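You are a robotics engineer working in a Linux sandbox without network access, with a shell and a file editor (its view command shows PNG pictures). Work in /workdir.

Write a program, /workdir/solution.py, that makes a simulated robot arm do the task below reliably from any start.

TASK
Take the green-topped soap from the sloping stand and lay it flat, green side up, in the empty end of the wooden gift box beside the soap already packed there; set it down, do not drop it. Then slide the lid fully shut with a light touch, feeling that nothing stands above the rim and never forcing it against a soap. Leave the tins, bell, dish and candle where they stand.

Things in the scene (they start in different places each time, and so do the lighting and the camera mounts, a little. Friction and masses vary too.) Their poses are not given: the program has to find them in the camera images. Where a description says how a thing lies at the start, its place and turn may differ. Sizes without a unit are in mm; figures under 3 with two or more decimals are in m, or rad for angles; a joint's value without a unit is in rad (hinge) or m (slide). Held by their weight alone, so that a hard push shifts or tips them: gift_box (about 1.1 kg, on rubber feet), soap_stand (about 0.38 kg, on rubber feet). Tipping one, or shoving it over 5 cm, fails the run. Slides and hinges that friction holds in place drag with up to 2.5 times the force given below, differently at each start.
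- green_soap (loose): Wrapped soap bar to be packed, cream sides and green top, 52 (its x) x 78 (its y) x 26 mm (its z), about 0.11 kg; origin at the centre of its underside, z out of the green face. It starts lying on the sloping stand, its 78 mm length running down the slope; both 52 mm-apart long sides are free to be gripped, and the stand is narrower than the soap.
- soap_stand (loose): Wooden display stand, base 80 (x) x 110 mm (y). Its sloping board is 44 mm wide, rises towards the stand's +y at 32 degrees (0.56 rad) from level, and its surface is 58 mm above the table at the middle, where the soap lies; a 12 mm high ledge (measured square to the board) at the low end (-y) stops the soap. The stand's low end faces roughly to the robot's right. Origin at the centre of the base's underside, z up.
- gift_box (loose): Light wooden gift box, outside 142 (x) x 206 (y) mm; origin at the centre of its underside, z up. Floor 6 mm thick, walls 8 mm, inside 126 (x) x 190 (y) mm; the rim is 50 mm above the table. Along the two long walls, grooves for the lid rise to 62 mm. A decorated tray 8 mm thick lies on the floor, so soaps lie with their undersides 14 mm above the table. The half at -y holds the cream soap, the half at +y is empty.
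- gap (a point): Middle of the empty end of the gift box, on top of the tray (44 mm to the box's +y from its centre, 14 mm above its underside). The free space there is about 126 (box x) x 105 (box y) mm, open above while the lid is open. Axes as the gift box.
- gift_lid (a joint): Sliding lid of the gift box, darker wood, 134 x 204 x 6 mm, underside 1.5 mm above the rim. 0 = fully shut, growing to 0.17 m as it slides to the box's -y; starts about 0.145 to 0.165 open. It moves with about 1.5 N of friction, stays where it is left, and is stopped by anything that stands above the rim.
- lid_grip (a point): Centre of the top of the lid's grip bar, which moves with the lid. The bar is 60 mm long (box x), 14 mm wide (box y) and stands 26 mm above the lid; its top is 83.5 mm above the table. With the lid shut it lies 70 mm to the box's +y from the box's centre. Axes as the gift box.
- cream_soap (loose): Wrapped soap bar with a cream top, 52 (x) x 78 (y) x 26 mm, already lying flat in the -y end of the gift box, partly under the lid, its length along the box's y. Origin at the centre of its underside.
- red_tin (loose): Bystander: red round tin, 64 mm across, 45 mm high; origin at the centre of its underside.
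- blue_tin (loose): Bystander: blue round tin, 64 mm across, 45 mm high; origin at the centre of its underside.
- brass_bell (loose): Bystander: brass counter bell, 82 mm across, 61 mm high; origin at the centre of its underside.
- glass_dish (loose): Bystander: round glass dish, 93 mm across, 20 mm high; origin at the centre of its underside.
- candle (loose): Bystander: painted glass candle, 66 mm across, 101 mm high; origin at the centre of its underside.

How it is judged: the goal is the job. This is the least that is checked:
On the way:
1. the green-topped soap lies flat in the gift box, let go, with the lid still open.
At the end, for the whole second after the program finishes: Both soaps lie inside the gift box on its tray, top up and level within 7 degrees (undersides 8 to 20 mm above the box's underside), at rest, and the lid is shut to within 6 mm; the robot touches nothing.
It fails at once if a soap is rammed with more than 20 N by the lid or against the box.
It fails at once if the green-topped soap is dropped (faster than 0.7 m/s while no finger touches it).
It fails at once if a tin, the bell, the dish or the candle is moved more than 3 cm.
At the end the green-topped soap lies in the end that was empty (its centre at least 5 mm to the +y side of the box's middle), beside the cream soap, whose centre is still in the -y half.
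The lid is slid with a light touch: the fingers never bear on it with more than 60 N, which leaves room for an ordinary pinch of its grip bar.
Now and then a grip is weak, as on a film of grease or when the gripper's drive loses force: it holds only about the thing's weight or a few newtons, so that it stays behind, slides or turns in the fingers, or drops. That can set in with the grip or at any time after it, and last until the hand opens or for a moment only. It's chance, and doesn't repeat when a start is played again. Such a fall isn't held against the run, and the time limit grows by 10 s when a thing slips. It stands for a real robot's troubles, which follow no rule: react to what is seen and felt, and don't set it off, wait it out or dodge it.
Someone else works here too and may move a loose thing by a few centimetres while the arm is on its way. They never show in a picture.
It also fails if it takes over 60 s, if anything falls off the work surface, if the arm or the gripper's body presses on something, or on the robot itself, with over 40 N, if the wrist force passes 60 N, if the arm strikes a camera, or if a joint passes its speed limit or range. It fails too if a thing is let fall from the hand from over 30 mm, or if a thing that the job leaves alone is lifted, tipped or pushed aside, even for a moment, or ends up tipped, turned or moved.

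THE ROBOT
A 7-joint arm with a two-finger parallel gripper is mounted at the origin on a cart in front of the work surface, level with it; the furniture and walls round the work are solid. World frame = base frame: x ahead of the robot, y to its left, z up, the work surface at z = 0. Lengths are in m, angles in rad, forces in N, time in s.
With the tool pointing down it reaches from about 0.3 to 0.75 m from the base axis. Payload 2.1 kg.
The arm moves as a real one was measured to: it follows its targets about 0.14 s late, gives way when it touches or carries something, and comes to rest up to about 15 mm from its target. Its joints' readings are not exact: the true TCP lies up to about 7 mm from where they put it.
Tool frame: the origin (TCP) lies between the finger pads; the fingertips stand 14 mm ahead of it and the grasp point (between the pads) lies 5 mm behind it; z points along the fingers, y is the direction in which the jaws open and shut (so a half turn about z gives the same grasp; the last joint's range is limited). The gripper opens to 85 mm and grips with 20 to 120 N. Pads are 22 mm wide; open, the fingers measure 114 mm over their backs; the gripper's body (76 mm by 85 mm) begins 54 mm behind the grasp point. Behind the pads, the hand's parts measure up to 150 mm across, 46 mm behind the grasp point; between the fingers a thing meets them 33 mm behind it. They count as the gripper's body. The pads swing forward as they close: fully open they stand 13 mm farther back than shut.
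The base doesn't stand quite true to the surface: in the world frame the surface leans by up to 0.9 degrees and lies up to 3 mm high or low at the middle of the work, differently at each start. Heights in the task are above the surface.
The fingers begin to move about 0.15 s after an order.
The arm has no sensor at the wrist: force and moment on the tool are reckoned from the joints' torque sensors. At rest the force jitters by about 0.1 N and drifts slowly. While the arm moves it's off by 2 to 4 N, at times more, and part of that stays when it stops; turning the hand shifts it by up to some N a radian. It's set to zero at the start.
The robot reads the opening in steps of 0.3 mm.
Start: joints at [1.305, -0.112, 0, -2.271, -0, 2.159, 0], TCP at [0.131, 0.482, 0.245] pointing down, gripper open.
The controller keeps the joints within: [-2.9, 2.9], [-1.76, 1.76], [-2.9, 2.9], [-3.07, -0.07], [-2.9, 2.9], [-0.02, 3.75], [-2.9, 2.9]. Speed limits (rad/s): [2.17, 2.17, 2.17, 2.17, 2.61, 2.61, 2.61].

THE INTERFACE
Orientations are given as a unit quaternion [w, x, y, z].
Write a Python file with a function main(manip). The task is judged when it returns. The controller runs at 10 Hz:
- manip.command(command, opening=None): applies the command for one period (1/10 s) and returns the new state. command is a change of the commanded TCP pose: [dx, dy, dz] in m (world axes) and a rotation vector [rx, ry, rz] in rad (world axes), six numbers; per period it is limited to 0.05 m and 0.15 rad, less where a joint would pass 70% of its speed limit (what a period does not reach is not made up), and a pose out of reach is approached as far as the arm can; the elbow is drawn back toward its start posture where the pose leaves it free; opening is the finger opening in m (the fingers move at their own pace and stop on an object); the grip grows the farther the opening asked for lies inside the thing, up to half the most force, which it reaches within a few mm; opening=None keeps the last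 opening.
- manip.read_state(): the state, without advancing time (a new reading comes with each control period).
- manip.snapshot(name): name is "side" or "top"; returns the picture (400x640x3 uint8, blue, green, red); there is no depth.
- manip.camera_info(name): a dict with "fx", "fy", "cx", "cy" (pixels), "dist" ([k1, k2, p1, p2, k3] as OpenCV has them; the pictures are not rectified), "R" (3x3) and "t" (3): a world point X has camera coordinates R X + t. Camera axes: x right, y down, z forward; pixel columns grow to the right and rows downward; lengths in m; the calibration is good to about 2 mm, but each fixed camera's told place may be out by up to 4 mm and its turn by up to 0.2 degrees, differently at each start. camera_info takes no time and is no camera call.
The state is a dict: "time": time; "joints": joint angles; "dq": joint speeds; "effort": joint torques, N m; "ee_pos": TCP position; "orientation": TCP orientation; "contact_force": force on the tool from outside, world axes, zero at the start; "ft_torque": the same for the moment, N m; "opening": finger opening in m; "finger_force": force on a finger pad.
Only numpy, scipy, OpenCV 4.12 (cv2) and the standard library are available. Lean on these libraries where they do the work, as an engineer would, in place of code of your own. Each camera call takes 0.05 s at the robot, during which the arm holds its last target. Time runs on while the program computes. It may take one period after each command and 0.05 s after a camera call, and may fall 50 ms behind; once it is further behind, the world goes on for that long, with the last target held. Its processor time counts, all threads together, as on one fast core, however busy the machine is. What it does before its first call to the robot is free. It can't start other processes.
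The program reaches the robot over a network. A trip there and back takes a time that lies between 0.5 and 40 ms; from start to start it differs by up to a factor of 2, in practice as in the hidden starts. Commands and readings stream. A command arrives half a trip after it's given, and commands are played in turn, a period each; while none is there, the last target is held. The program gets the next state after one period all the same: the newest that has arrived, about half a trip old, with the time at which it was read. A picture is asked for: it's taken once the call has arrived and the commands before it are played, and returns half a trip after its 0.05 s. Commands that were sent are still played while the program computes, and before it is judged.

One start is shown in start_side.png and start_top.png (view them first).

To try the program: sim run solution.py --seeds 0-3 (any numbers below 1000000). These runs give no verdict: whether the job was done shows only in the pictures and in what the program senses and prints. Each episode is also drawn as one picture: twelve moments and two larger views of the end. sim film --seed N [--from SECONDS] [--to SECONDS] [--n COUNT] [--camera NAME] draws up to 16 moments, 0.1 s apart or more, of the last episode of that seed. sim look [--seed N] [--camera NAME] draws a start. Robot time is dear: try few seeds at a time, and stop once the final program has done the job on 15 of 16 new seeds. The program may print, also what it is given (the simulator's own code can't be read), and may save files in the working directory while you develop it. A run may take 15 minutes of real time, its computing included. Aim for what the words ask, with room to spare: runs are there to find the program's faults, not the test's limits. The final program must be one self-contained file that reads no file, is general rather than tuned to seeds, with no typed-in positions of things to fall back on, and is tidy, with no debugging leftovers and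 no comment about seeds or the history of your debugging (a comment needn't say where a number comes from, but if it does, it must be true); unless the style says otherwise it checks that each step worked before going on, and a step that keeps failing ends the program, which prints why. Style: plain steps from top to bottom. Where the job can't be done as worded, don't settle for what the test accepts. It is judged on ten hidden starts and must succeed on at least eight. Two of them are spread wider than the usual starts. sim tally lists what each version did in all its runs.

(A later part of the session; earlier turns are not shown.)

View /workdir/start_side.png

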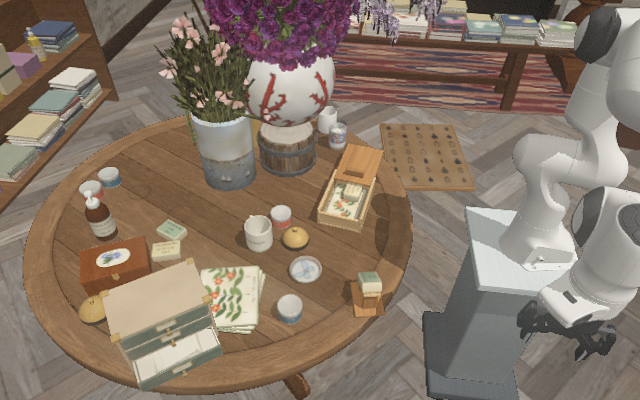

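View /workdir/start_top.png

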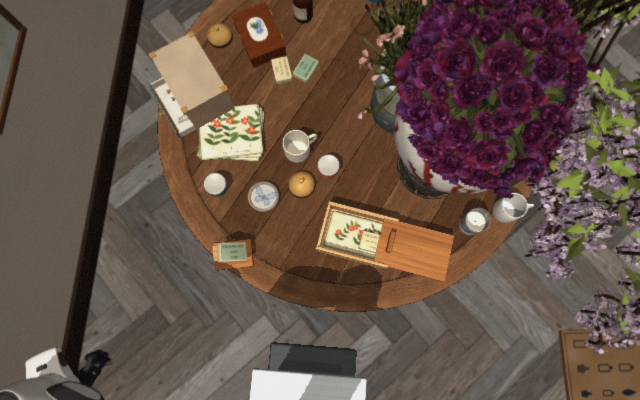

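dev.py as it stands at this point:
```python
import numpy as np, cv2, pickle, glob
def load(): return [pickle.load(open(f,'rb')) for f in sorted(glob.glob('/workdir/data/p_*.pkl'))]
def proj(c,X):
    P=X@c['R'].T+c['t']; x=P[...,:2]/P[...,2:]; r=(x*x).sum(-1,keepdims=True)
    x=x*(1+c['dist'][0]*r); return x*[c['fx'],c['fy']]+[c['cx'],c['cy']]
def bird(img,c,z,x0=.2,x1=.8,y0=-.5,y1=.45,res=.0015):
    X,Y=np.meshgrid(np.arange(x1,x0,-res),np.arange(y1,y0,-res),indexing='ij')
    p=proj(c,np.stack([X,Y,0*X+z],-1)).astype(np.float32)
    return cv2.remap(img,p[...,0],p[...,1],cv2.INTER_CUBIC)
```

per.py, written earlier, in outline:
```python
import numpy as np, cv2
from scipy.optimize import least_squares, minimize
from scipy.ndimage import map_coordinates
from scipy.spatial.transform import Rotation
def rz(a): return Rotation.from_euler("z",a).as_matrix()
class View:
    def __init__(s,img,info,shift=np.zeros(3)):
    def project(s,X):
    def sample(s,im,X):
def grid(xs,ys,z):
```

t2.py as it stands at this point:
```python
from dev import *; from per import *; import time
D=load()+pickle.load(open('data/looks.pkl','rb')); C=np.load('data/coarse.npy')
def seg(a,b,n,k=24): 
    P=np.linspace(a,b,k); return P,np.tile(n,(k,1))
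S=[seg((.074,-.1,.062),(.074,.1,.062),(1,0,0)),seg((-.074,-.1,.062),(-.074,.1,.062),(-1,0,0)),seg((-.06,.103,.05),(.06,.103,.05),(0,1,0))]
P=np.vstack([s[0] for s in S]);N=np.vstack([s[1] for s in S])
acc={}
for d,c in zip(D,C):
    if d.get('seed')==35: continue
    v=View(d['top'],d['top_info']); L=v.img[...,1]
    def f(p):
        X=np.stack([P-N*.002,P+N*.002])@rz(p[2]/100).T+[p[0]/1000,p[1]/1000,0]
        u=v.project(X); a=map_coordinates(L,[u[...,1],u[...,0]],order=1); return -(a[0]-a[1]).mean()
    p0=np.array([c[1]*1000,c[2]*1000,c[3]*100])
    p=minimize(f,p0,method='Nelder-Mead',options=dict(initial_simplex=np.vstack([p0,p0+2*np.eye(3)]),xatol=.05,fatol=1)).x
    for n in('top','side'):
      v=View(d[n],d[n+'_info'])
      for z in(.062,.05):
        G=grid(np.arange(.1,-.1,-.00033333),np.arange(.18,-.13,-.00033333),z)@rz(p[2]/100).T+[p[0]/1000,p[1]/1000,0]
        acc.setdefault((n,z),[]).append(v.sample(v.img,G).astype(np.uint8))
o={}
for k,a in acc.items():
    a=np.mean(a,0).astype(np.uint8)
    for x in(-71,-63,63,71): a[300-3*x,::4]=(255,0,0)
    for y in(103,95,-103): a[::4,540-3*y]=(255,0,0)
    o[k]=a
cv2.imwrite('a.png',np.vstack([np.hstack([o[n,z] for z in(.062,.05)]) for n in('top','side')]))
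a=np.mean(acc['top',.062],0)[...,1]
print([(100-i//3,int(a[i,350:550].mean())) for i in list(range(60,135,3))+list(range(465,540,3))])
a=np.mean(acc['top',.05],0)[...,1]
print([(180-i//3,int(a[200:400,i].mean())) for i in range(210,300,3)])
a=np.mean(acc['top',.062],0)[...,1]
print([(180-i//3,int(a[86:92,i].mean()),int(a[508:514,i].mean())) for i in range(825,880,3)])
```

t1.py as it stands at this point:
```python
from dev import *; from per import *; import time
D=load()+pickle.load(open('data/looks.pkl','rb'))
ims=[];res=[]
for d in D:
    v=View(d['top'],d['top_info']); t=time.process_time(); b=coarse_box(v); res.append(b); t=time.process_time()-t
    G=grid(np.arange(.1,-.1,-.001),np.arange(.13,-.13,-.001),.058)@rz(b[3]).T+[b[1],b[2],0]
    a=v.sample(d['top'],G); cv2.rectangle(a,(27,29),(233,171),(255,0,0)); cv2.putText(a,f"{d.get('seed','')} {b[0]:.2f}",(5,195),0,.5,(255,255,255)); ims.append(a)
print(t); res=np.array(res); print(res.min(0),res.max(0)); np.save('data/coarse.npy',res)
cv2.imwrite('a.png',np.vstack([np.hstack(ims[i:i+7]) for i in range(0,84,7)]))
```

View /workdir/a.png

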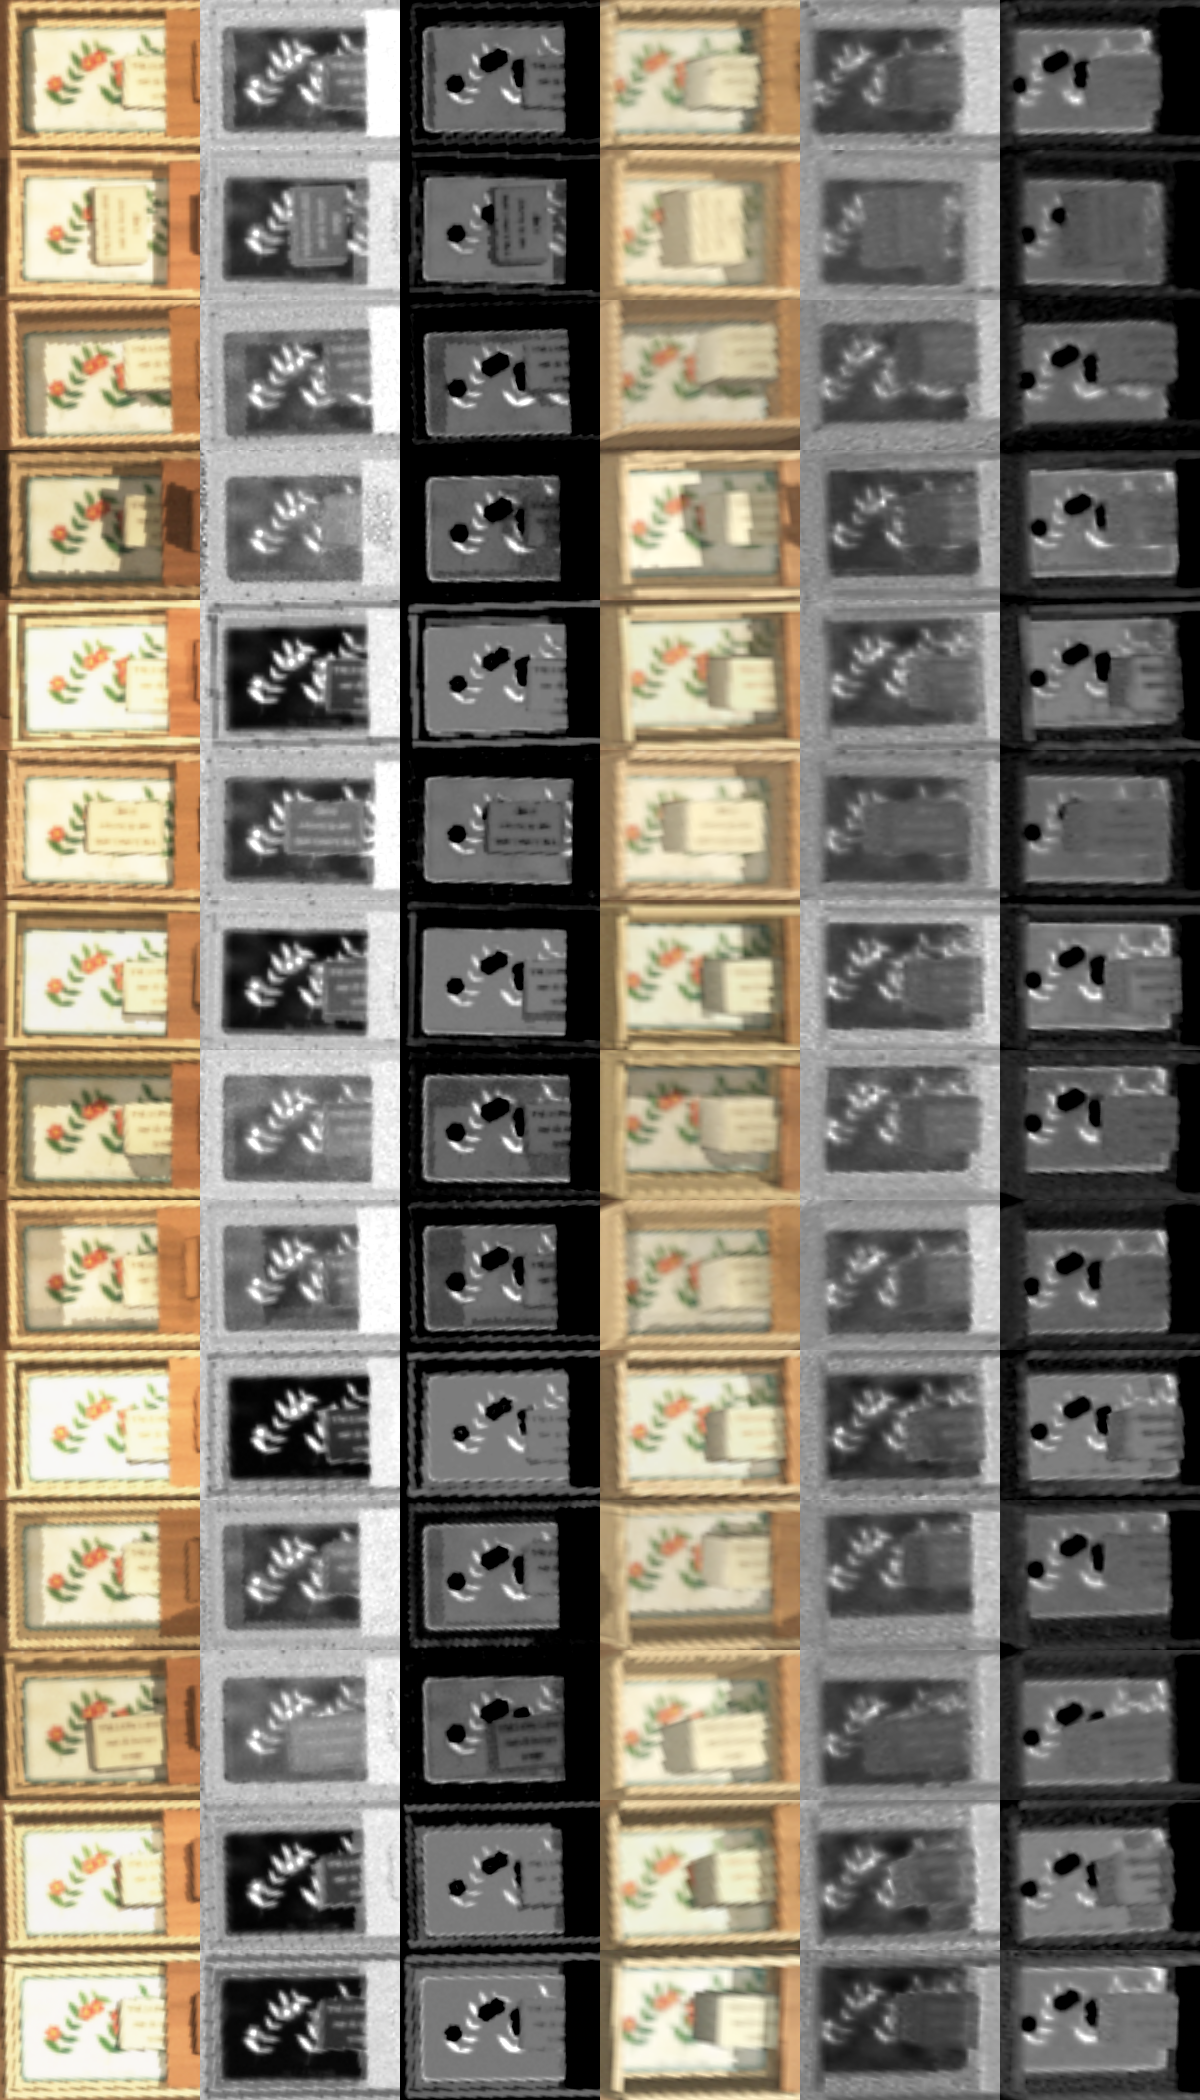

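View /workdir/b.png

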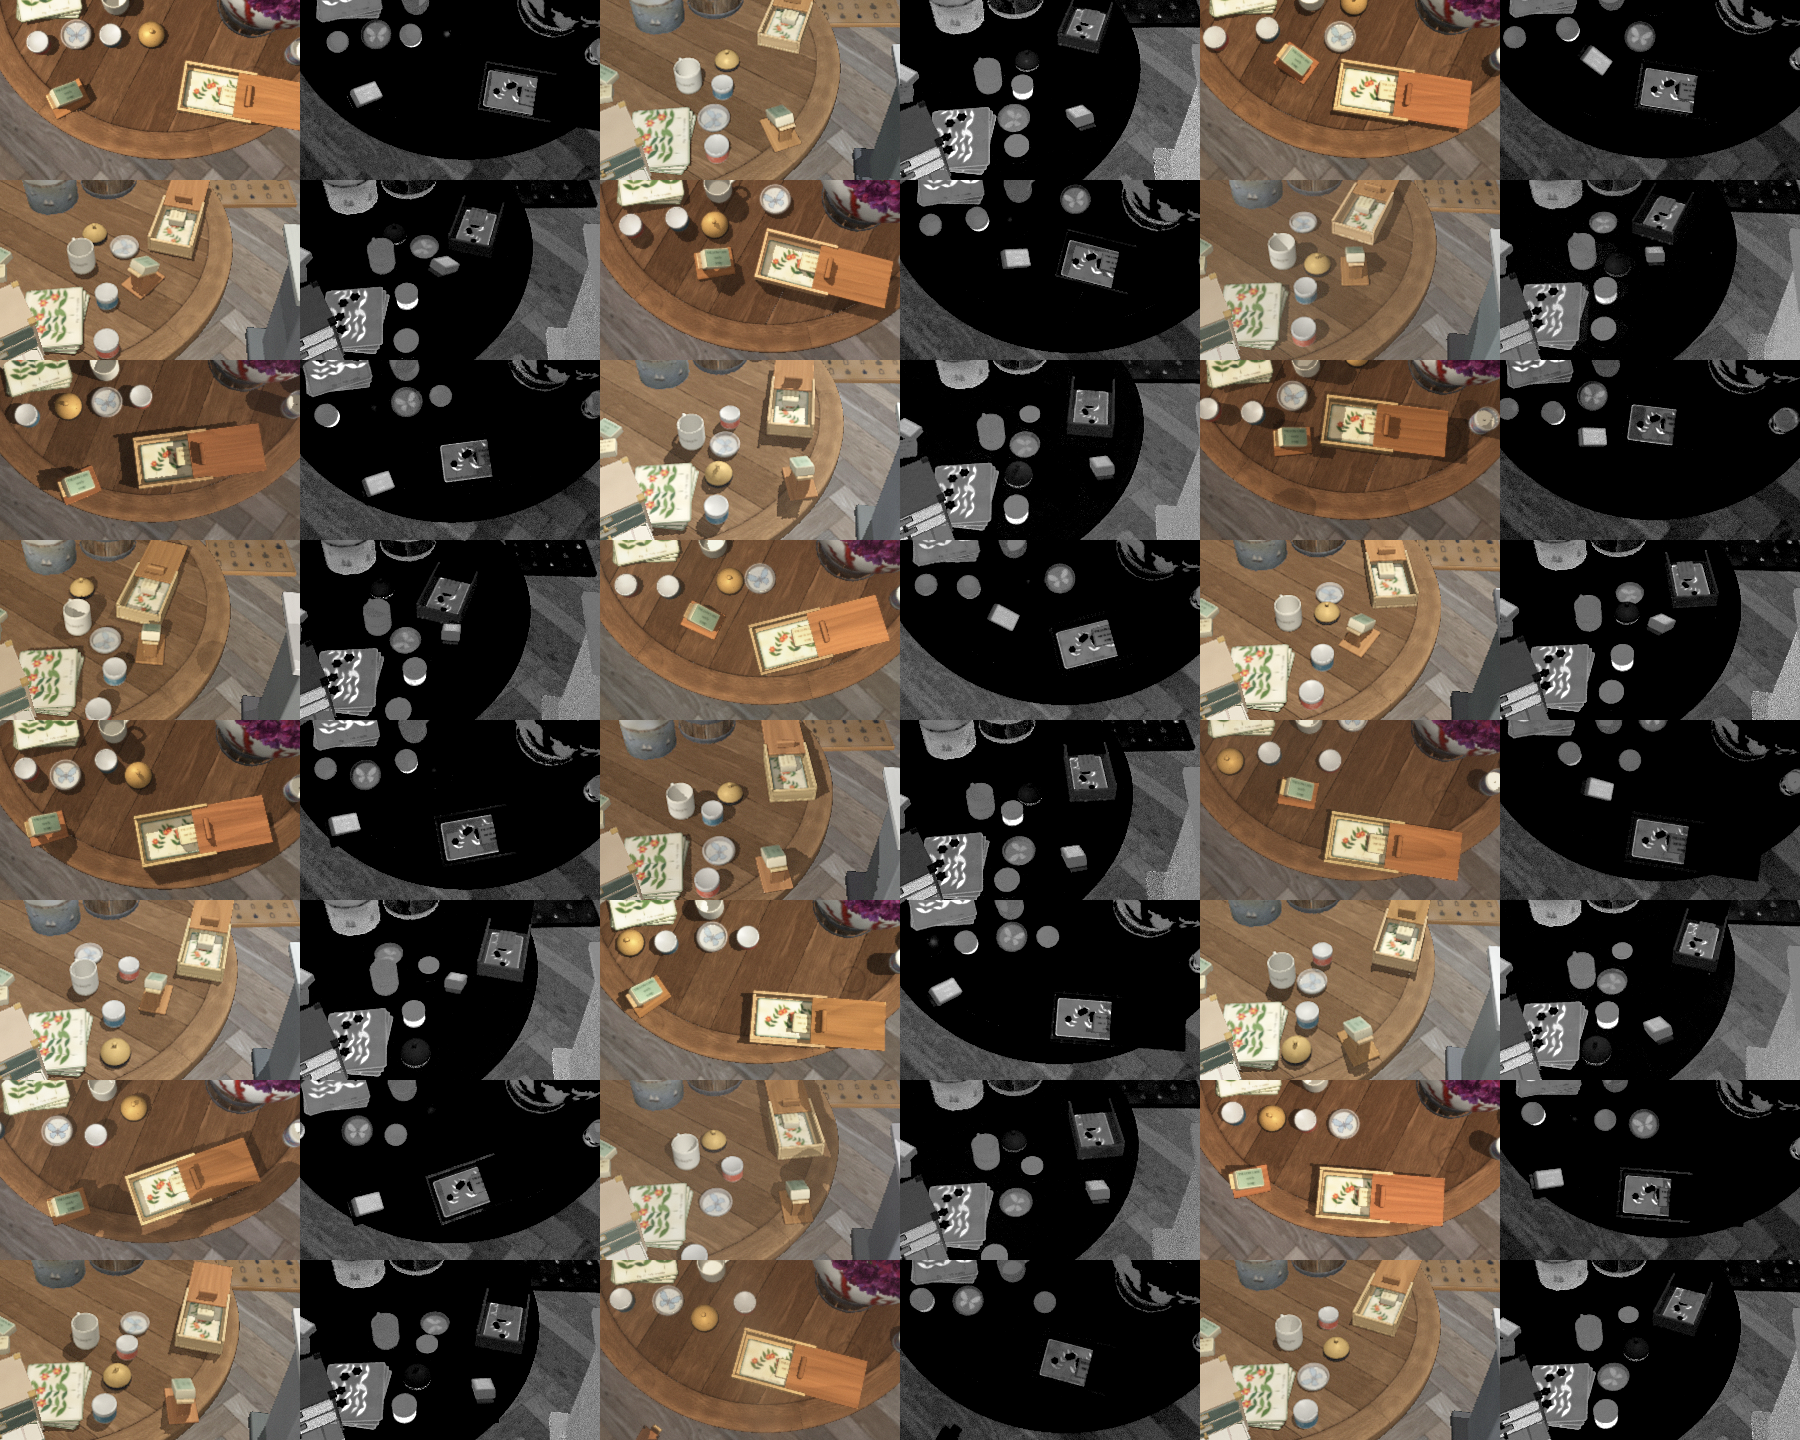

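```bash
cd /workdir; cat > per.py <<'E'
"""Pack the green-topped soap into the gift box and slide the lid shut."""
from dataclasses import dataclass

import cv2
import numpy as np
from scipy.ndimage import map_coordinates
from scipy.optimize import least_squares, minimize
from scipy.spatial.transform import Rotation

cv2.setNumThreads(1)

# Sizes of the things, in m and rad.
SOAP_WIDTH, SOAP_LENGTH, SOAP_HEIGHT = 0.052, 0.078, 0.026
GREEN_HALF = np.array([0.024, 0.037])  # the green face stops short of the rounded edges
SLOPE = 0.56
STAND_FACE_Z = 0.058 + SOAP_HEIGHT * np.cos(SLOPE)
BOX_OUT, BOX_IN = np.array([0.071, 0.103]), np.array([0.063, 0.095])
TRAY_Z, RIM_Z, RAIL_Z, LID_Z, BAR_Z = 0.014, 0.050, 0.062, 0.0575, 0.0835
LID_HALF_LENGTH, BAR_Y, BAR_WIDTH = 0.102, 0.070, 0.014
UP = np.array([0.0, 0.0, 1.0])


class Failure(Exception):
    """A step cannot be done; the message says why."""


def turn(axes, angles):
    return Rotation.from_euler(axes, angles).as_matrix()


@dataclass
class Pose:
    p: np.ndarray
    R: np.ndarray

    def world(self, local):
        return np.asarray(local) @ self.R.T + self.p

    def local(self, world):
        return (np.asarray(world) - self.p) @ self.R

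    def shifted(self, offset):
        return Pose(self.p + offset, self.R)

    @property
    def yaw(self):
        return np.arctan2(self.R[1, 0], self.R[0, 0])

    @property
    def tilt(self):
        return np.arccos(np.clip(self.R[2, 2], -1, 1))


def level_pose(x, y, yaw):
    return Pose(np.array([x, y, 0.0]), turn("z", yaw))


def grid(xs, ys, z):
    x, y = np.meshgrid(xs, ys, indexing="ij")
    return np.stack([x, y, np.full_like(x, z)], -1)


# ---------------------------------------------------------------- seeing

class View:
    """One picture and its camera. Colour ratios are used because shadows barely change them."""

    def __init__(self, image, info, shift):
        self.R = np.array(info["R"])
        self.t = np.array(info["t"]) - self.R @ shift
        self.K = np.array([[info["fx"], 0, info["cx"]], [0, info["fy"], info["cy"]], [0, 0, 1]])
        self.dist = np.array(info["dist"], float)
        self.eye = -self.R.T @ self.t
        blue, green, red = cv2.split(np.log(image.astype(np.float32) + 5))
        self.light, self.pale, self.yellow = green, green - red, green - blue

    def project(self, points):
        cam = points @ self.R.T + self.t
        xy = cam[..., :2] / cam[..., 2:]
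        r2 = (xy ** 2).sum(-1, keepdims=True)
        k1, k2, _, _, k3 = self.dist
        return xy * (1 + r2 * (k1 + r2 * (k2 + r2 * k3))) * np.diag(self.K)[:2] + self.K[:2, 2]

    def to_height(self, points, z):
        """Slide points along their lines of sight to height z."""
        rays = points - self.eye
        return self.eye + rays * (z - self.eye[2]) / rays[..., 2:]

    def unproject(self, pixels, z):
        xy = cv2.undistortPoints(np.reshape(pixels, (-1, 1, 2)).astype(float), self.K, self.dist)
        return self.to_height(self.eye + np.c_[xy[:, 0], np.ones(len(xy))] @ self.R, z)

    def sample(self, channel, points):
        pixels = self.project(points)
        return map_coordinates(channel, [pixels[..., 1], pixels[..., 0]], order=1, mode="nearest")


def edge(start, end, outward, count, gap=0.0025):
    """Pairs of points just inside and just outside an edge, as an array [2, count, 3]."""
    line = np.linspace(start, end, count)
    return np.stack([line - gap * np.array(outward), line + gap * np.array(outward)])


def box_edges(from_side):
    """The box's edges as (channel, typical contrast, point pairs); the inner point is the higher."""
    (xo, yo), (xi, yi) = BOX_OUT, BOX_IN
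    light, pale = [], []
    for s in (1, -1):
        outer = edge((s * xo, -0.1, RAIL_Z), (s * xo, 0.1, RAIL_Z), (s, 0, 0), 24)
        inner = edge((s * xi, -0.1, RAIL_Z), (s * xi, 0.09, RAIL_Z), (-s, 0, 0), 24)
        tip = edge((s * 0.065, -yo, RAIL_Z), (s * 0.069, -yo, RAIL_Z), (0, -1, 0), 4)
        light += [outer, inner, tip]
        pale += [outer, tip]
    light.append(edge((-0.06, yo, RIM_Z), (0.06, yo, RIM_Z), (0, 1, 0), 24))
    if from_side:
        pale.append(edge((-0.065, yo, 0), (0.065, yo, 0), (0, 1, 0), 24, gap=0.004))
        pale.append(edge((-0.04, yi, RIM_Z), (0.04, yi, RIM_Z), (0, 1, 0), 16, gap=0.004))
    else:
        light.append(edge((-0.06, yi, RIM_Z), (0.06, yi, RIM_Z), (0, -1, 0), 12))
        pale.append(edge((-0.06, yo, RIM_Z), (0.06, yo, RIM_Z), (0, 1, 0), 24))
    return [("light", 0.3, np.hstack(light)), ("pale", 0.08, np.hstack(pale))]


def edge_score(view, edges, centres, R):
    """How well the edges show (-1 to 1) for each of the centres."""
    scores = []
    for name, contrast, pairs in edges:
        values = view.sample(getattr(view, name), centres[..., None, None, :] + pairs @ R.T)
        step = values[..., 0, :] - values[..., 1, :]
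        scores.append(step / (abs(step) + contrast))
    return np.concatenate(scores, -1).mean(-1)


def search_box(top):
    """Rough pose of the box: its outline matched against a plan view of all within reach."""
    cell, half = 0.003, 45
    plan = grid(np.arange(0.15, 0.95, cell), np.arange(-0.65, 0.65, cell), RAIL_Z)
    light = cv2.GaussianBlur(top.sample(top.light, plan), (0, 0), 0.7)
    slopes = np.tanh(np.dstack(np.gradient(light)) / 0.1).astype(np.float32)
    span = np.arange(-half, half + 1) * cell
    best = (-np.inf,)
    for yaw in np.radians(np.arange(-60, 61, 4)):
        R = turn("z", yaw)
        x, y, _ = np.moveaxis(grid(span, span, 0) @ R, -1, 0)
        sides = np.exp(-((abs(x) - BOX_OUT[0]) / 0.004) ** 2) * (abs(y) < BOX_OUT[1])
        end = np.exp(-((y - BOX_OUT[1]) / 0.004) ** 2) * (abs(x) < BOX_OUT[0])
        outline = np.dstack([-np.sign(x) * sides, -1.5 * end]) @ R[:2, :2].T
        _, score, _, (j, i) = cv2.minMaxLoc(
            cv2.matchTemplate(slopes, outline.astype(np.float32), cv2.TM_CCORR))
        best = max(best, (score, *plan[i + half, j + half, :2], yaw))
    return level_pose(*best[1:])


def fit_box(view, guess, reach, swing):
    """Pose and score of the box, looked for within reach (m) and swing (rad) of the guess."""
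    edges = box_edges(from_side=abs(view.R[2, 2]) < 0.85)
    sparse = [(name, contrast, pairs[:, ::3]) for name, contrast, pairs in edges]
    span = np.arange(-reach, reach + 1e-6, 0.003)
    centres = guess.world(grid(span, span, 0)).reshape(-1, 3)
    best = (-np.inf,)
    for yaw in guess.yaw + np.arange(-swing, swing + 1e-6, 0.04):
        scores = edge_score(view, sparse, centres, turn("z", yaw))
        best = max(best, (scores.max(), *centres[scores.argmax(), :2], yaw))
    start = np.array(best[1:])
    fit = minimize(lambda q: -edge_score(view, edges, np.r_[q[:2], 0], turn("z", q[2])), start,
                   method="Nelder-Mead",
                   options=dict(initial_simplex=np.vstack([start, start + np.diag([0.002, 0.002, 0.02])]),
                                xatol=3e-4, fatol=1e-3))
    return level_pose(*fit.x), -fit.fun


def lid_opening(top, box):
    """How far the lid is open, from its two ends."""
    slides = np.arange(-0.004, 0.178, 0.0005)
    near = edge((-0.055, LID_HALF_LENGTH, LID_Z), (0.055, LID_HALF_LENGTH, LID_Z), (0, -1, 0), 24)
    far = edge((-0.06, -LID_HALF_LENGTH, LID_Z), (0.06, -LID_HALF_LENGTH, LID_Z), (0, -1, 0), 24)
    edges = [("pale", 0.15, near), ("light", 0.3, far), ("yellow", 0.15, far)]
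    return slides[edge_score(top, edges, box.p - np.outer(slides, box.R[:, 1]), box.R).argmax()]


def find_cream_soap(views, box, slide):
    """The cream soap's middle (box x) and its edge towards the gap (box y)."""
    cell = 0.002
    plan = grid(np.arange(-0.062, 0.0621, cell), np.arange(-0.1, 0.0941, cell), TRAY_Z + SOAP_HEIGHT)
    in_sight = plan[..., 1] > LID_HALF_LENGTH - slide + 0.003
    evidence = np.zeros(plan.shape[:2], np.float32)
    for view in views:
        pale, yellow = (view.sample(c, box.world(plan)) for c in (view.pale, view.yellow))
        plain = in_sight & (abs(pale + 0.04) < 0.07)
        if not plain.any():
            raise Failure("the inside of the box cannot be seen")
        tray = np.percentile(yellow[plain], 25)
        creamy = np.clip((yellow - tray - 0.04) / 0.04, -1, 1)
        evidence += in_sight * np.where(abs(pale + 0.06) < 0.1, creamy, -2)
    best = (-np.inf,)
    for yaw in np.radians(np.arange(-90, 90, 6)):
        R = turn("z", yaw)
        half = np.array([SOAP_WIDTH, SOAP_LENGTH, 1]) / 2
        extent = (abs(R) @ half)[:2]
        span = np.arange(-24, 25) * cell
        shape = (abs(grid(span, span, 0) @ R) < half).all(-1).astype(np.float32)
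        score = cv2.filter2D(evidence, -1, shape, borderType=cv2.BORDER_CONSTANT)
        score[(abs(plan[..., :2]) + extent > BOX_IN + 0.003).any(-1)] = -np.inf
        x, y, _ = plan.reshape(-1, 3)[score.argmax()]
        best = max(best, (score.max(), x, y + extent[1]))
    return best[1:]


def greenness(view):
    """0 to 1 for each pixel: the soap's green, but neither blue nor the stronger green of leaves."""
    return np.clip(view.pale / 0.09, 0, 1) * ((view.yellow > 0.03) & (view.yellow < 0.5))


class GreenPatch:
    """The pixels round a point in one view, to be compared with a drawing of the green face."""

    def __init__(self, view, point, radius=26):
        self.view = view
        middle = np.round(view.project(point))
        span = np.arange(-radius, radius + 1)
        self.pixels = (grid(span, span, 0.0)[..., :2] + middle).reshape(-1, 2)
        self.green = map_coordinates(greenness(view), self.pixels.T[::-1], order=0)

    def draw(self, face):
        outline = np.array([(-1, -1, 0), (-1, 1, 0), (1, 1, 0), (1, -1, 0)]) * np.r_[GREEN_HALF, 0]
        corners = self.view.project(face.world(outline))
        inward = (np.roll(corners, -1, 0) - corners) @ np.array([[0, 1], [-1, 0]])
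        inward /= np.linalg.norm(inward, axis=1, keepdims=True)
        depth = self.pixels @ inward.T - (corners * inward).sum(1)
        return np.clip(0.5 + depth / 1.5, 0, 1).prod(1)

    def misfit(self, face):
        return self.draw(face) - self.green

    def cover(self, face):
        """The share of the face that is seen to be green."""
        drawn = self.draw(face)
        return drawn @ self.green / (drawn.sum() + 1e-6)


def fit_face(patches, guess, free):
    """Refine the green face's pose. free picks among x, y, z, yaw, pitch and roll."""
    def pose(values):
        q = np.zeros(6)
        q[free] = values
        return Pose(guess.p + q[:3] * 0.001, turn("z", q[3] * 0.03) @ guess.R @ turn("xy", q[4:] * 0.03))

    def residuals(values):
        face = pose(values)
        return np.concatenate([patch.misfit(face) for patch in patches] + [0.05 * values])

    return pose(least_squares(residuals, np.zeros(len(free)), ftol=1e-4, max_nfev=25).x)


def find_green_soap(top, side):
    """Pose of the soap's green face (y along its length, pointing up any slope), or None."""
    mask = cv2.morphologyEx((greenness(top) > 0.5).astype(np.uint8), cv2.MORPH_CLOSE, np.ones((2, 2)))
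    mask = cv2.morphologyEx(mask, cv2.MORPH_OPEN, np.ones((7, 7)))
    best_cover, best = 0.7, None
    for contour in cv2.findContours(mask, cv2.RETR_EXTERNAL, cv2.CHAIN_APPROX_NONE)[0]:
        outline = top.unproject(contour, 0.05)[:, :2].astype(np.float32)
        centre, (a, b), degrees = cv2.minAreaRect(outline * 1000)
        centre = np.r_[np.array(centre) / 1000, 0.05]
        if not (30 < min(a, b) < 65 and max(a, b) < 100 and centre[0] > 0.2 and np.hypot(*centre[:2]) < 0.8):
            continue
        yaw = np.radians(degrees + (90 if a > b else 0))
        patches = [GreenPatch(view, centre, 30) for view in (top, side)]
        guesses = [Pose(top.to_height(centre, z), turn("xz", (pitch, yaw)))
                   for z in np.arange(0.026, 0.1, 0.009) for pitch in (-SLOPE, 0, SLOPE)]
        face = min(guesses, key=lambda g: sum((patch.misfit(g) ** 2).sum() for patch in patches))
        face = fit_face(patches, face, [0, 1, 2, 3, 4, 5])
        cover = min(patch.cover(face) for patch in patches)
        if cover > best_cover:
            best_cover, best = cover, face
    return best, best_cover
E
cat > t4.py <<'E'
from dev import *; from per import *; import time
D=load()+pickle.load(open('data/looks.pkl','rb'))
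ims=[];Z=np.zeros(3);rows=[]
for i,d in enumerate(D):
    t0=time.process_time()
    T=View(d['top'],d['top_info'],Z);S=View(d['side'],d['side_info'],Z)
    g=search_box(T); bt,st=fit_box(T,g,.024,.04); bs,ss=fit_box(S,bt,.018,0)
    dd=bs.p-bt.p; w=np.array([.5,.3,0])
    T=View(d['top'],d['top_info'],w*dd);S=View(d['side'],d['side_info'],(w-1)*dd); box=bt.shifted(w*dd)
    t1=time.process_time()
    sl=lid_opening(T,box); cx,cy=find_cream_soap([T,S],box,sl)
    t2=time.process_time()
    f,cov=find_green_soap(T,S)
    t3=time.process_time()
    e=Rotation.from_matrix(f.R).as_euler('yxz',degrees=True) if f else None
    print(i,f"{st:.2f} {ss:.2f} d",(dd[:2]*1000).round(1),f"{np.degrees(bs.yaw-bt.yaw):.1f} lid {sl*1000:.0f} cream {cx*1000:.0f} {cy*1000:.0f} |", (f.p*1000).round(0) if f else None, e.round(0) if f else None,f"{cov:.2f} t {t1-t0:.2f} {t2-t1:.2f} {t3-t2:.2f}")
    G=box.world(grid(np.arange(.08,-.08,-.001),np.arange(.12,-.1,-.001),.045)); p=T.project(G).astype(np.float32)
    a=cv2.remap(d['top'],p[...,0],p[...,1],cv2.INTER_CUBIC)
    cv2.circle(a,(int(120-cy*1000),int(80-cx*1000)),3,(255,0,0),-1); cv2.line(a,(int(120-102+sl*1000),0),(int(120-102+sl*1000),30),(255,0,0)); cv2.line(a,(17,60),(17,100),(255,0,0));cv2.putText(a,str(i),(5,155),0,.5,(255,255,255));ims.append(a)
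cv2.imwrite('a.png',np.vstack([np.hstack(ims[i:i+7]) for i in range(0,84,7)]))
E
OMP_NUM_THREADS=1 python3 t4.py
```

View /workdir/a.png

```text
0 0.64 0.47 d [ 3. 12.] -0.1 lid 152 cream -4 -8 | [517. 225.  86.] [-1. 37. 28.] 0.83 t 0.25 0.04 0.05
1 0.59 0.51 d [ 2.1 -8.3] -0.3 lid 162 cream 4 -10 | None None 0.70 t 0.24 0.03 0.06
2 0.60 0.44 d [-6.   7.9] 0.5 lid 162 cream 4 -8 | [458. 254.  86.] [-2. 36. 18.] 0.82 t 0.24 0.03 0.05
3 0.66 0.56 d [0.5 4.2] -0.4 lid 153 cream 18 -12 | [563. 222.  81.] [ -9. -37. 169.] 0.77 t 0.24 0.03 0.06
4 0.68 0.54 d [ 5.5 -4.2] 0.3 lid 154 cream 6 10 | None None 0.70 t 0.24 0.03 0.05
5 0.69 0.58 d [2. 1.] 0.2 lid 152 cream -18 10 | None None 0.70 t 0.25 0.04 0.09
6 0.64 0.54 d [-1.3  1.3] 0.1 lid 146 cream 8 7 | [545. 260.  81.] [ -8. -36. 172.] 0.82 t 0.24 0.04 0.06
7 0.64 0.50 d [-1.3  0.4] 0.4 lid 150 cream 10 -12 | [481. 137.  82.] [-4. 37. 35.] 0.73 t 0.23 0.03 0.04
8 0.66 0.50 d [ 0.4 -9.4] -0.5 lid 150 cream -4 2 | None None 0.70 t 0.24 0.04 0.09
9 0.65 0.48 d [-1.3  7. ] 0.2 lid 144 cream -10 -2 | [550. 257.  79.] [-12. -37. 157.] 0.71 t 0.24 0.04 0.07
10 0.62 0.45 d [-0.4  4.3] 0.1 lid 155 cream 6 22 | None None 0.70 t 0.23 0.04 0.09
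11 0.64 0.40 d [13.4  1.8] 0.1 lid 158 cream 6 -12 | None None 0.70 t 0.23 0.04 0.08
12 0.63 0.54 d [ 5.9 -3.4] 0.6 lid 148 cream 6 1 | [478. 224.  81.] [-0. 36.  5.] 0.80 t 0.24 0.04 0.04
13 0.60 0.51 d [-0.1 -6. ] 0.5 lid 150 cream 10 8 | [495. 264.  84.] [  -3.  -36. -175.] 0.77 t 0.24 0.03 0.04
14 0.66 0.48 d [ 5.9 -2.5] 0.4 lid 158 cream 12 -6 | [600. 206.  80.] [-12. -37. 153.] 0.71 t 0.24 0.04 0.06
15 0.64 0.53 d [1.5 2.6] 1.1 lid 156 cream 4 6 | [559. 171.  81.] [-10. -37. 166.] 0.70 t 0.24 0.04 0.05
16 0.66 0.58 d [ 3.2 -3.3] 0.2 lid 148 cream -16 2 | [521. 272.  79.] [ 4. 37. 11.] 0.72 t 0.25 0.04 0.05
17 0.51 0.52 d [-2.9 -2.6] 0.6 lid 142 cream 6 -10 | None None 0.70 t 0.23 0.04 0.09
18 0.58 0.49 d [1.6 1.3] 0.3 lid 163 cream 4 1 | None None 0.70 t 0.24 0.04 0.06
19 0.58 0.46 d [ 1.6 -0.2] 0.3 lid 156 cream 0 10 | [630. 186.  80.] [ 8. 37. 16.] 0.73 t 0.24 0.04 0.06
20 0.57 0.53 d [ 3.8 -2.9] 0.0 lid 149 cream 8 -10 | None None 0.70 t 0.23 0.04 0.04
21 0.58 0.50 d [0.9 0.9] 0.6 lid 166 cream 8 6 | [467. 263.  85.] [ 4. 37. -3.] 0.80 t 0.23 0.04 0.05
22 0.70 0.56 d [ 1.9 -4. ] 0.0 lid 157 cream 0 -5 | None None 0.70 t 0.24 0.04 0.07
23 0.61 0.43 d [-4.1 -1.3] -0.2 lid 146 cream 0 -10 | None None 0.70 t 0.23 0.04 0.06
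24 0.65 0.58 d [ 1.6 -2.8] 0.3 lid 164 cream 2 15 | [447. 261.  81.] [  2. -34. 172.] 0.77 t 0.24 0.04 0.04
25 0.58 0.54 d [ 5.  -8.5] 0.6 lid 142 cream -4 -20 | None None 0.70 t 0.26 0.03 0.06
26 0.61 0.52 d [ 6.1 -1.3] 0.9 lid 170 cream 6 -12 | [506. 224.  84.] [-0. 36. 28.] 0.83 t 0.24 0.04 0.04
27 0.58 0.54 d [ 5.6 -5.6] 0.7 lid 165 cream -14 -14 | [574. 139.  78.] [ 4. 36. 17.] 0.74 t 0.24 0.04 0.05
28 0.65 0.46 d [1.5 4.9] 0.7 lid 152 cream 8 -8 | [478. 112.  82.] [ 1. 37. 29.] 0.82 t 0.25 0.04 0.05
29 0.60 0.46 d [1.4 0.2] 0.4 lid 164 cream 0 24 | None None 0.70 t 0.24 0.04 0.05
30 0.58 0.53 d [3.4 3.5] -0.3 lid 157 cream -2 -6 | [603. 297.  79.] [ 3. 36. 29.] 0.83 t 0.24 0.04 0.07
31 0.59 0.60 d [8.1 1.6] 1.0 lid 146 cream 12 8 | [472. 220.  77.] [ -8. -38. 179.] 0.71 t 0.24 0.04 0.05
32 0.66 0.55 d [ 0.  -1.1] 0.1 lid 155 cream 20 4 | [543. 192.  78.] [ 1. 36. 16.] 0.82 t 0.24 0.04 0.05
33 0.63 0.49 d [ 5.  -8.8] 0.8 lid 164 cream 2 -4 | [492. 267.  83.] [ 2. 35.  5.] 0.85 t 0.25 0.04 0.04
34 0.63 0.50 d [ 2.8 -2.2] -0.0 lid 160 cream 10 -3 | None None 0.70 t 0.25 0.04 0.06
35 0.59 0.51 d [-0.6 -1.6] -0.0 lid 163 cream 10 -8 | [565. 112.  78.] [-11. -38. 155.] 0.72 t 0.24 0.04 0.05
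36 0.67 0.56 d [2.5 0.2] 0.6 lid 158 cream 2 5 | None None 0.70 t 0.23 0.04 0.07
37 0.63 0.51 d [ 0.4 -0.8] -0.1 lid 146 cream -10 -8 | None None 0.70 t 0.23 0.04 0.07
38 0.64 0.56 d [12.   1.8] 0.8 lid 161 cream 2 13 | None None 0.70 t 0.24 0.04 0.05
39 0.68 0.52 d [ 4.7 -0.7] 0.6 lid 151 cream 8 8 | None None 0.70 t 0.24 0.04 0.05
40 0.67 0.51 d [3.  0.8] 0.8 lid 158 cream 10 -10 | [456. 190.  82.] [ -9. -36. 175.] 0.77 t 0.23 0.04 0.07
41 0.57 0.50 d [-0.8  0.7] 0.5 lid 152 cream 8 6 | None None 0.70 t 0.23 0.04 0.09
42 0.65 0.56 d [ 0.7 -1.9] 0.4 lid 158 cream -18 -12 | [533. 225.  79.] [ 7. 36.  6.] 0.83 t 0.23 0.04 0.06
43 0.66 0.54 d [-1.4 -3.4] -0.4 lid 146 cream 10 13 | None None 0.70 t 0.23 0.04 0.09
44 0.66 0.45 d [ 0.3 -3.4] 0.3 lid 164 cream 10 -10 | None None 0.70 t 0.24 0.04 0.06
45 0.66 0.47 d [2.2 1. ] 0.7 lid 162 cream -6 -13 | [510. 275.  86.] [ 0. 38. 16.] 0.73 t 0.24 0.04 0.05
46 0.71 0.60 d [ 1.4 -0.3] 0.1 lid 160 cream 6 8 | None None 0.70 t 0.24 0.04 0.09
47 0.66 0.53 d [8.5 6.5] 1.3 lid 158 cream -6 -12 | [534. 240.  87.] [ 6. 36. -1.] 0.79 t 0.25 0.04 0.05
48 0.61 0.56 d [1.2 0.1] 0.2 lid 151 cream 12 -12 | None None 0.70 t 0.24 0.04 0.09
49 0.58 0.52 d [0.6 2. ] -0.2 lid 148 cream 10 11 | [472. 159.  79.] [ -7. -36. 141.] 0.75 t 0.24 0.04 0.05
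50 0.66 0.49 d [1.1 0.9] 0.2 lid 151 cream -4 -10 | [467. 193.  79.] [ 3. 38.  7.] 0.72 t 0.24 0.04 0.06
51 0.69 0.54 d [-0.8  0.9] 0.2 lid 146 cream -10 12 | [579. 132.  78.] [-13. -38. 163.] 0.71 t 0.24 0.03 0.05
52 0.67 0.46 d [-0.7  1.7] -0.0 lid 146 cream -4 -12 | None None 0.70 t 0.24 0.04 0.00
53 0.51 0.45 d [14.  -5.2] 0.9 lid 164 cream 12 -10 | None None 0.70 t 0.24 0.03 0.05
54 0.58 0.57 d [-0.5  1.6] 0.4 lid 147 cream 10 6 | [475. 256.  82.] [-1. 37. 16.] 0.72 t 0.24 0.04 0.05
55 0.56 0.52 d [ 3.6 -1.2] 0.2 lid 142 cream -8 -8 | None None 0.70 t 0.24 0.04 0.05
56 0.60 0.48 d [ 2.1 -1.1] 0.1 lid 160 cream 6 -10 | [452. 260.  78.] [   2.  -35. -177.] 0.82 t 0.24 0.04 0.05
57 0.62 0.53 d [ 1.8 -1. ] 0.5 lid 164 cream -6 -10 | [640. 175.  77.] [ -6. -36. 168.] 0.80 t 0.23 0.04 0.04
58 0.61 0.53 d [ 1.  -3.1] 0.2 lid 164 cream 4 -10 | [575. 106.  79.] [ -9. -38. 171.] 0.77 t 0.25 0.04 0.06
59 0.63 0.55 d [-0.7  0.3] 0.0 lid 150 cream -6 -10 | [456. 226.  80.] [ -4. -37. 172.] 0.83 t 0.25 0.04 0.05
60 0.59 0.49 d [ 0.5 -2.2] 0.2 lid 160 cream 0 -12 | [476. 165.  83.] [ -8. -38. 177.] 0.70 t 0.25 0.04 0.06
61 0.59 0.50 d [0.6 0. ] 0.0 lid 153 cream -8 -8 | [575. 240.  79.] [ -7. -35. 155.] 0.87 t 0.24 0.04 0.04
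62 0.64 0.53 d [ 4.2 -3.4] 0.5 lid 152 cream 6 8 | [586. 167.  79.] [ 4. 36. 15.] 0.80 t 0.24 0.04 0.05
63 0.57 0.54 d [ 4. -3.] 0.5 lid 144 cream 0 -1 | [453. 131.  75.] [ 6. 39. 14.] 0.71 t 0.25 0.04 0.09
64 0.65 0.56 d [ 1.2 -2.9] 0.4 lid 161 cream -10 6 | None None 0.70 t 0.24 0.04 0.00
65 0.57 0.50 d [ 1.6 -5.6] 0.3 lid 160 cream -16 -8 | [545. 271.  74.] [ 0. 36. 33.] 0.77 t 0.25 0.04 0.05
66 0.69 0.56 d [ 3.9 -4.2] 0.3 lid 150 cream 0 15 | [441. 105.  83.] [ -8. -36. 150.] 0.71 t 0.25 0.04 0.05
67 0.62 0.56 d [ 5.2 -4.9] 0.6 lid 174 cream -2 -14 | None None 0.70 t 0.24 0.04 0.05
68 0.56 0.52 d [ 4.6 -1.3] 0.4 lid 168 cream 6 -10 | [558. 241.  83.] [ 3. 36. 15.] 0.79 t 0.24 0.04 0.05
69 0.53 0.53 d [ 6.3 -4.4] 0.2 lid 170 cream 12 8 | [506. 273.  84.] [-0. 37. 18.] 0.75 t 0.25 0.04 0.07
70 0.64 0.46 d [ 5.6 -0.4] 0.6 lid 149 cream 12 -13 | None None 0.70 t 0.26 0.04 0.05
71 0.56 0.49 d [12.1  1.1] 1.4 lid 153 cream 10 -12 | None None 0.70 t 0.25 0.04 0.08
72 0.54 0.45 d [0.4 1.2] 0.0 lid 156 cream -14 28 | [577. 151.  80.] [-10. -37. 180.] 0.77 t 0.24 0.04 0.06
73 0.63 0.48 d [3.4 3.7] 0.1 lid 150 cream 10 -8 | [537. 168.  78.] [ 1. 36. 30.] 0.85 t 0.25 0.04 0.06
74 0.59 0.49 d [ 2.2 -1.6] 0.3 lid 157 cream 12 -8 | None None 0.70 t 0.24 0.04 0.05
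75 0.63 0.52 d [-0.3  1.5] -0.1 lid 142 cream 14 -10 | [470. 272.  78.] [ 1. 36. 17.] 0.78 t 0.24 0.04 0.06
76 0.63 0.46 d [ 1.9 -1.1] -0.4 lid 148 cream -8 -13 | [469. 166.  77.] [ -4. -36. 163.] 0.89 t 0.24 0.04 0.04
77 0.67 0.57 d [ 3.2 -5.5] 0.8 lid 150 cream -10 10 | None None 0.70 t 0.24 0.04 0.05
78 0.65 0.53 d [2.7 1.1] 0.0 lid 158 cream 2 -8 | [583. 209.  81.] [ -2. -34. 175.] 0.89 t 0.24 0.04 0.04
79 0.53 0.46 d [ 4.6 -4. ] 0.6 lid 148 cream -6 -10 | None None 0.70 t 0.24 0.04 0.00
80 0.64 0.51 d [ 0.7 -0.8] 0.1 lid 156 cream 2 -10 | [485. 241.  81.] [ 3. 36.  6.] 0.84 t 0.24 0.04 0.04
81 0.53 0.46 d [ 6.  -3.5] 0.1 lid 156 cream 0 -12 | [653. 184.  78.] [ 6. 37. 15.] 0.71 t 0.25 0.04 0.05
82 0.63 0.45 d [ 2.  -0.6] 0.0 lid 160 cream 12 10 | [459. 191.  78.] [-1. 36. 15.] 0.80 t 0.25 0.04 0.06
83 0.65 0.57 d [ 0.4 -1. ] 0.1 lid 156 cream -2 2 | [495. 231.  78.] [ 3. 37. 10.] 0.78 t 0.24 0.04 0.05
```

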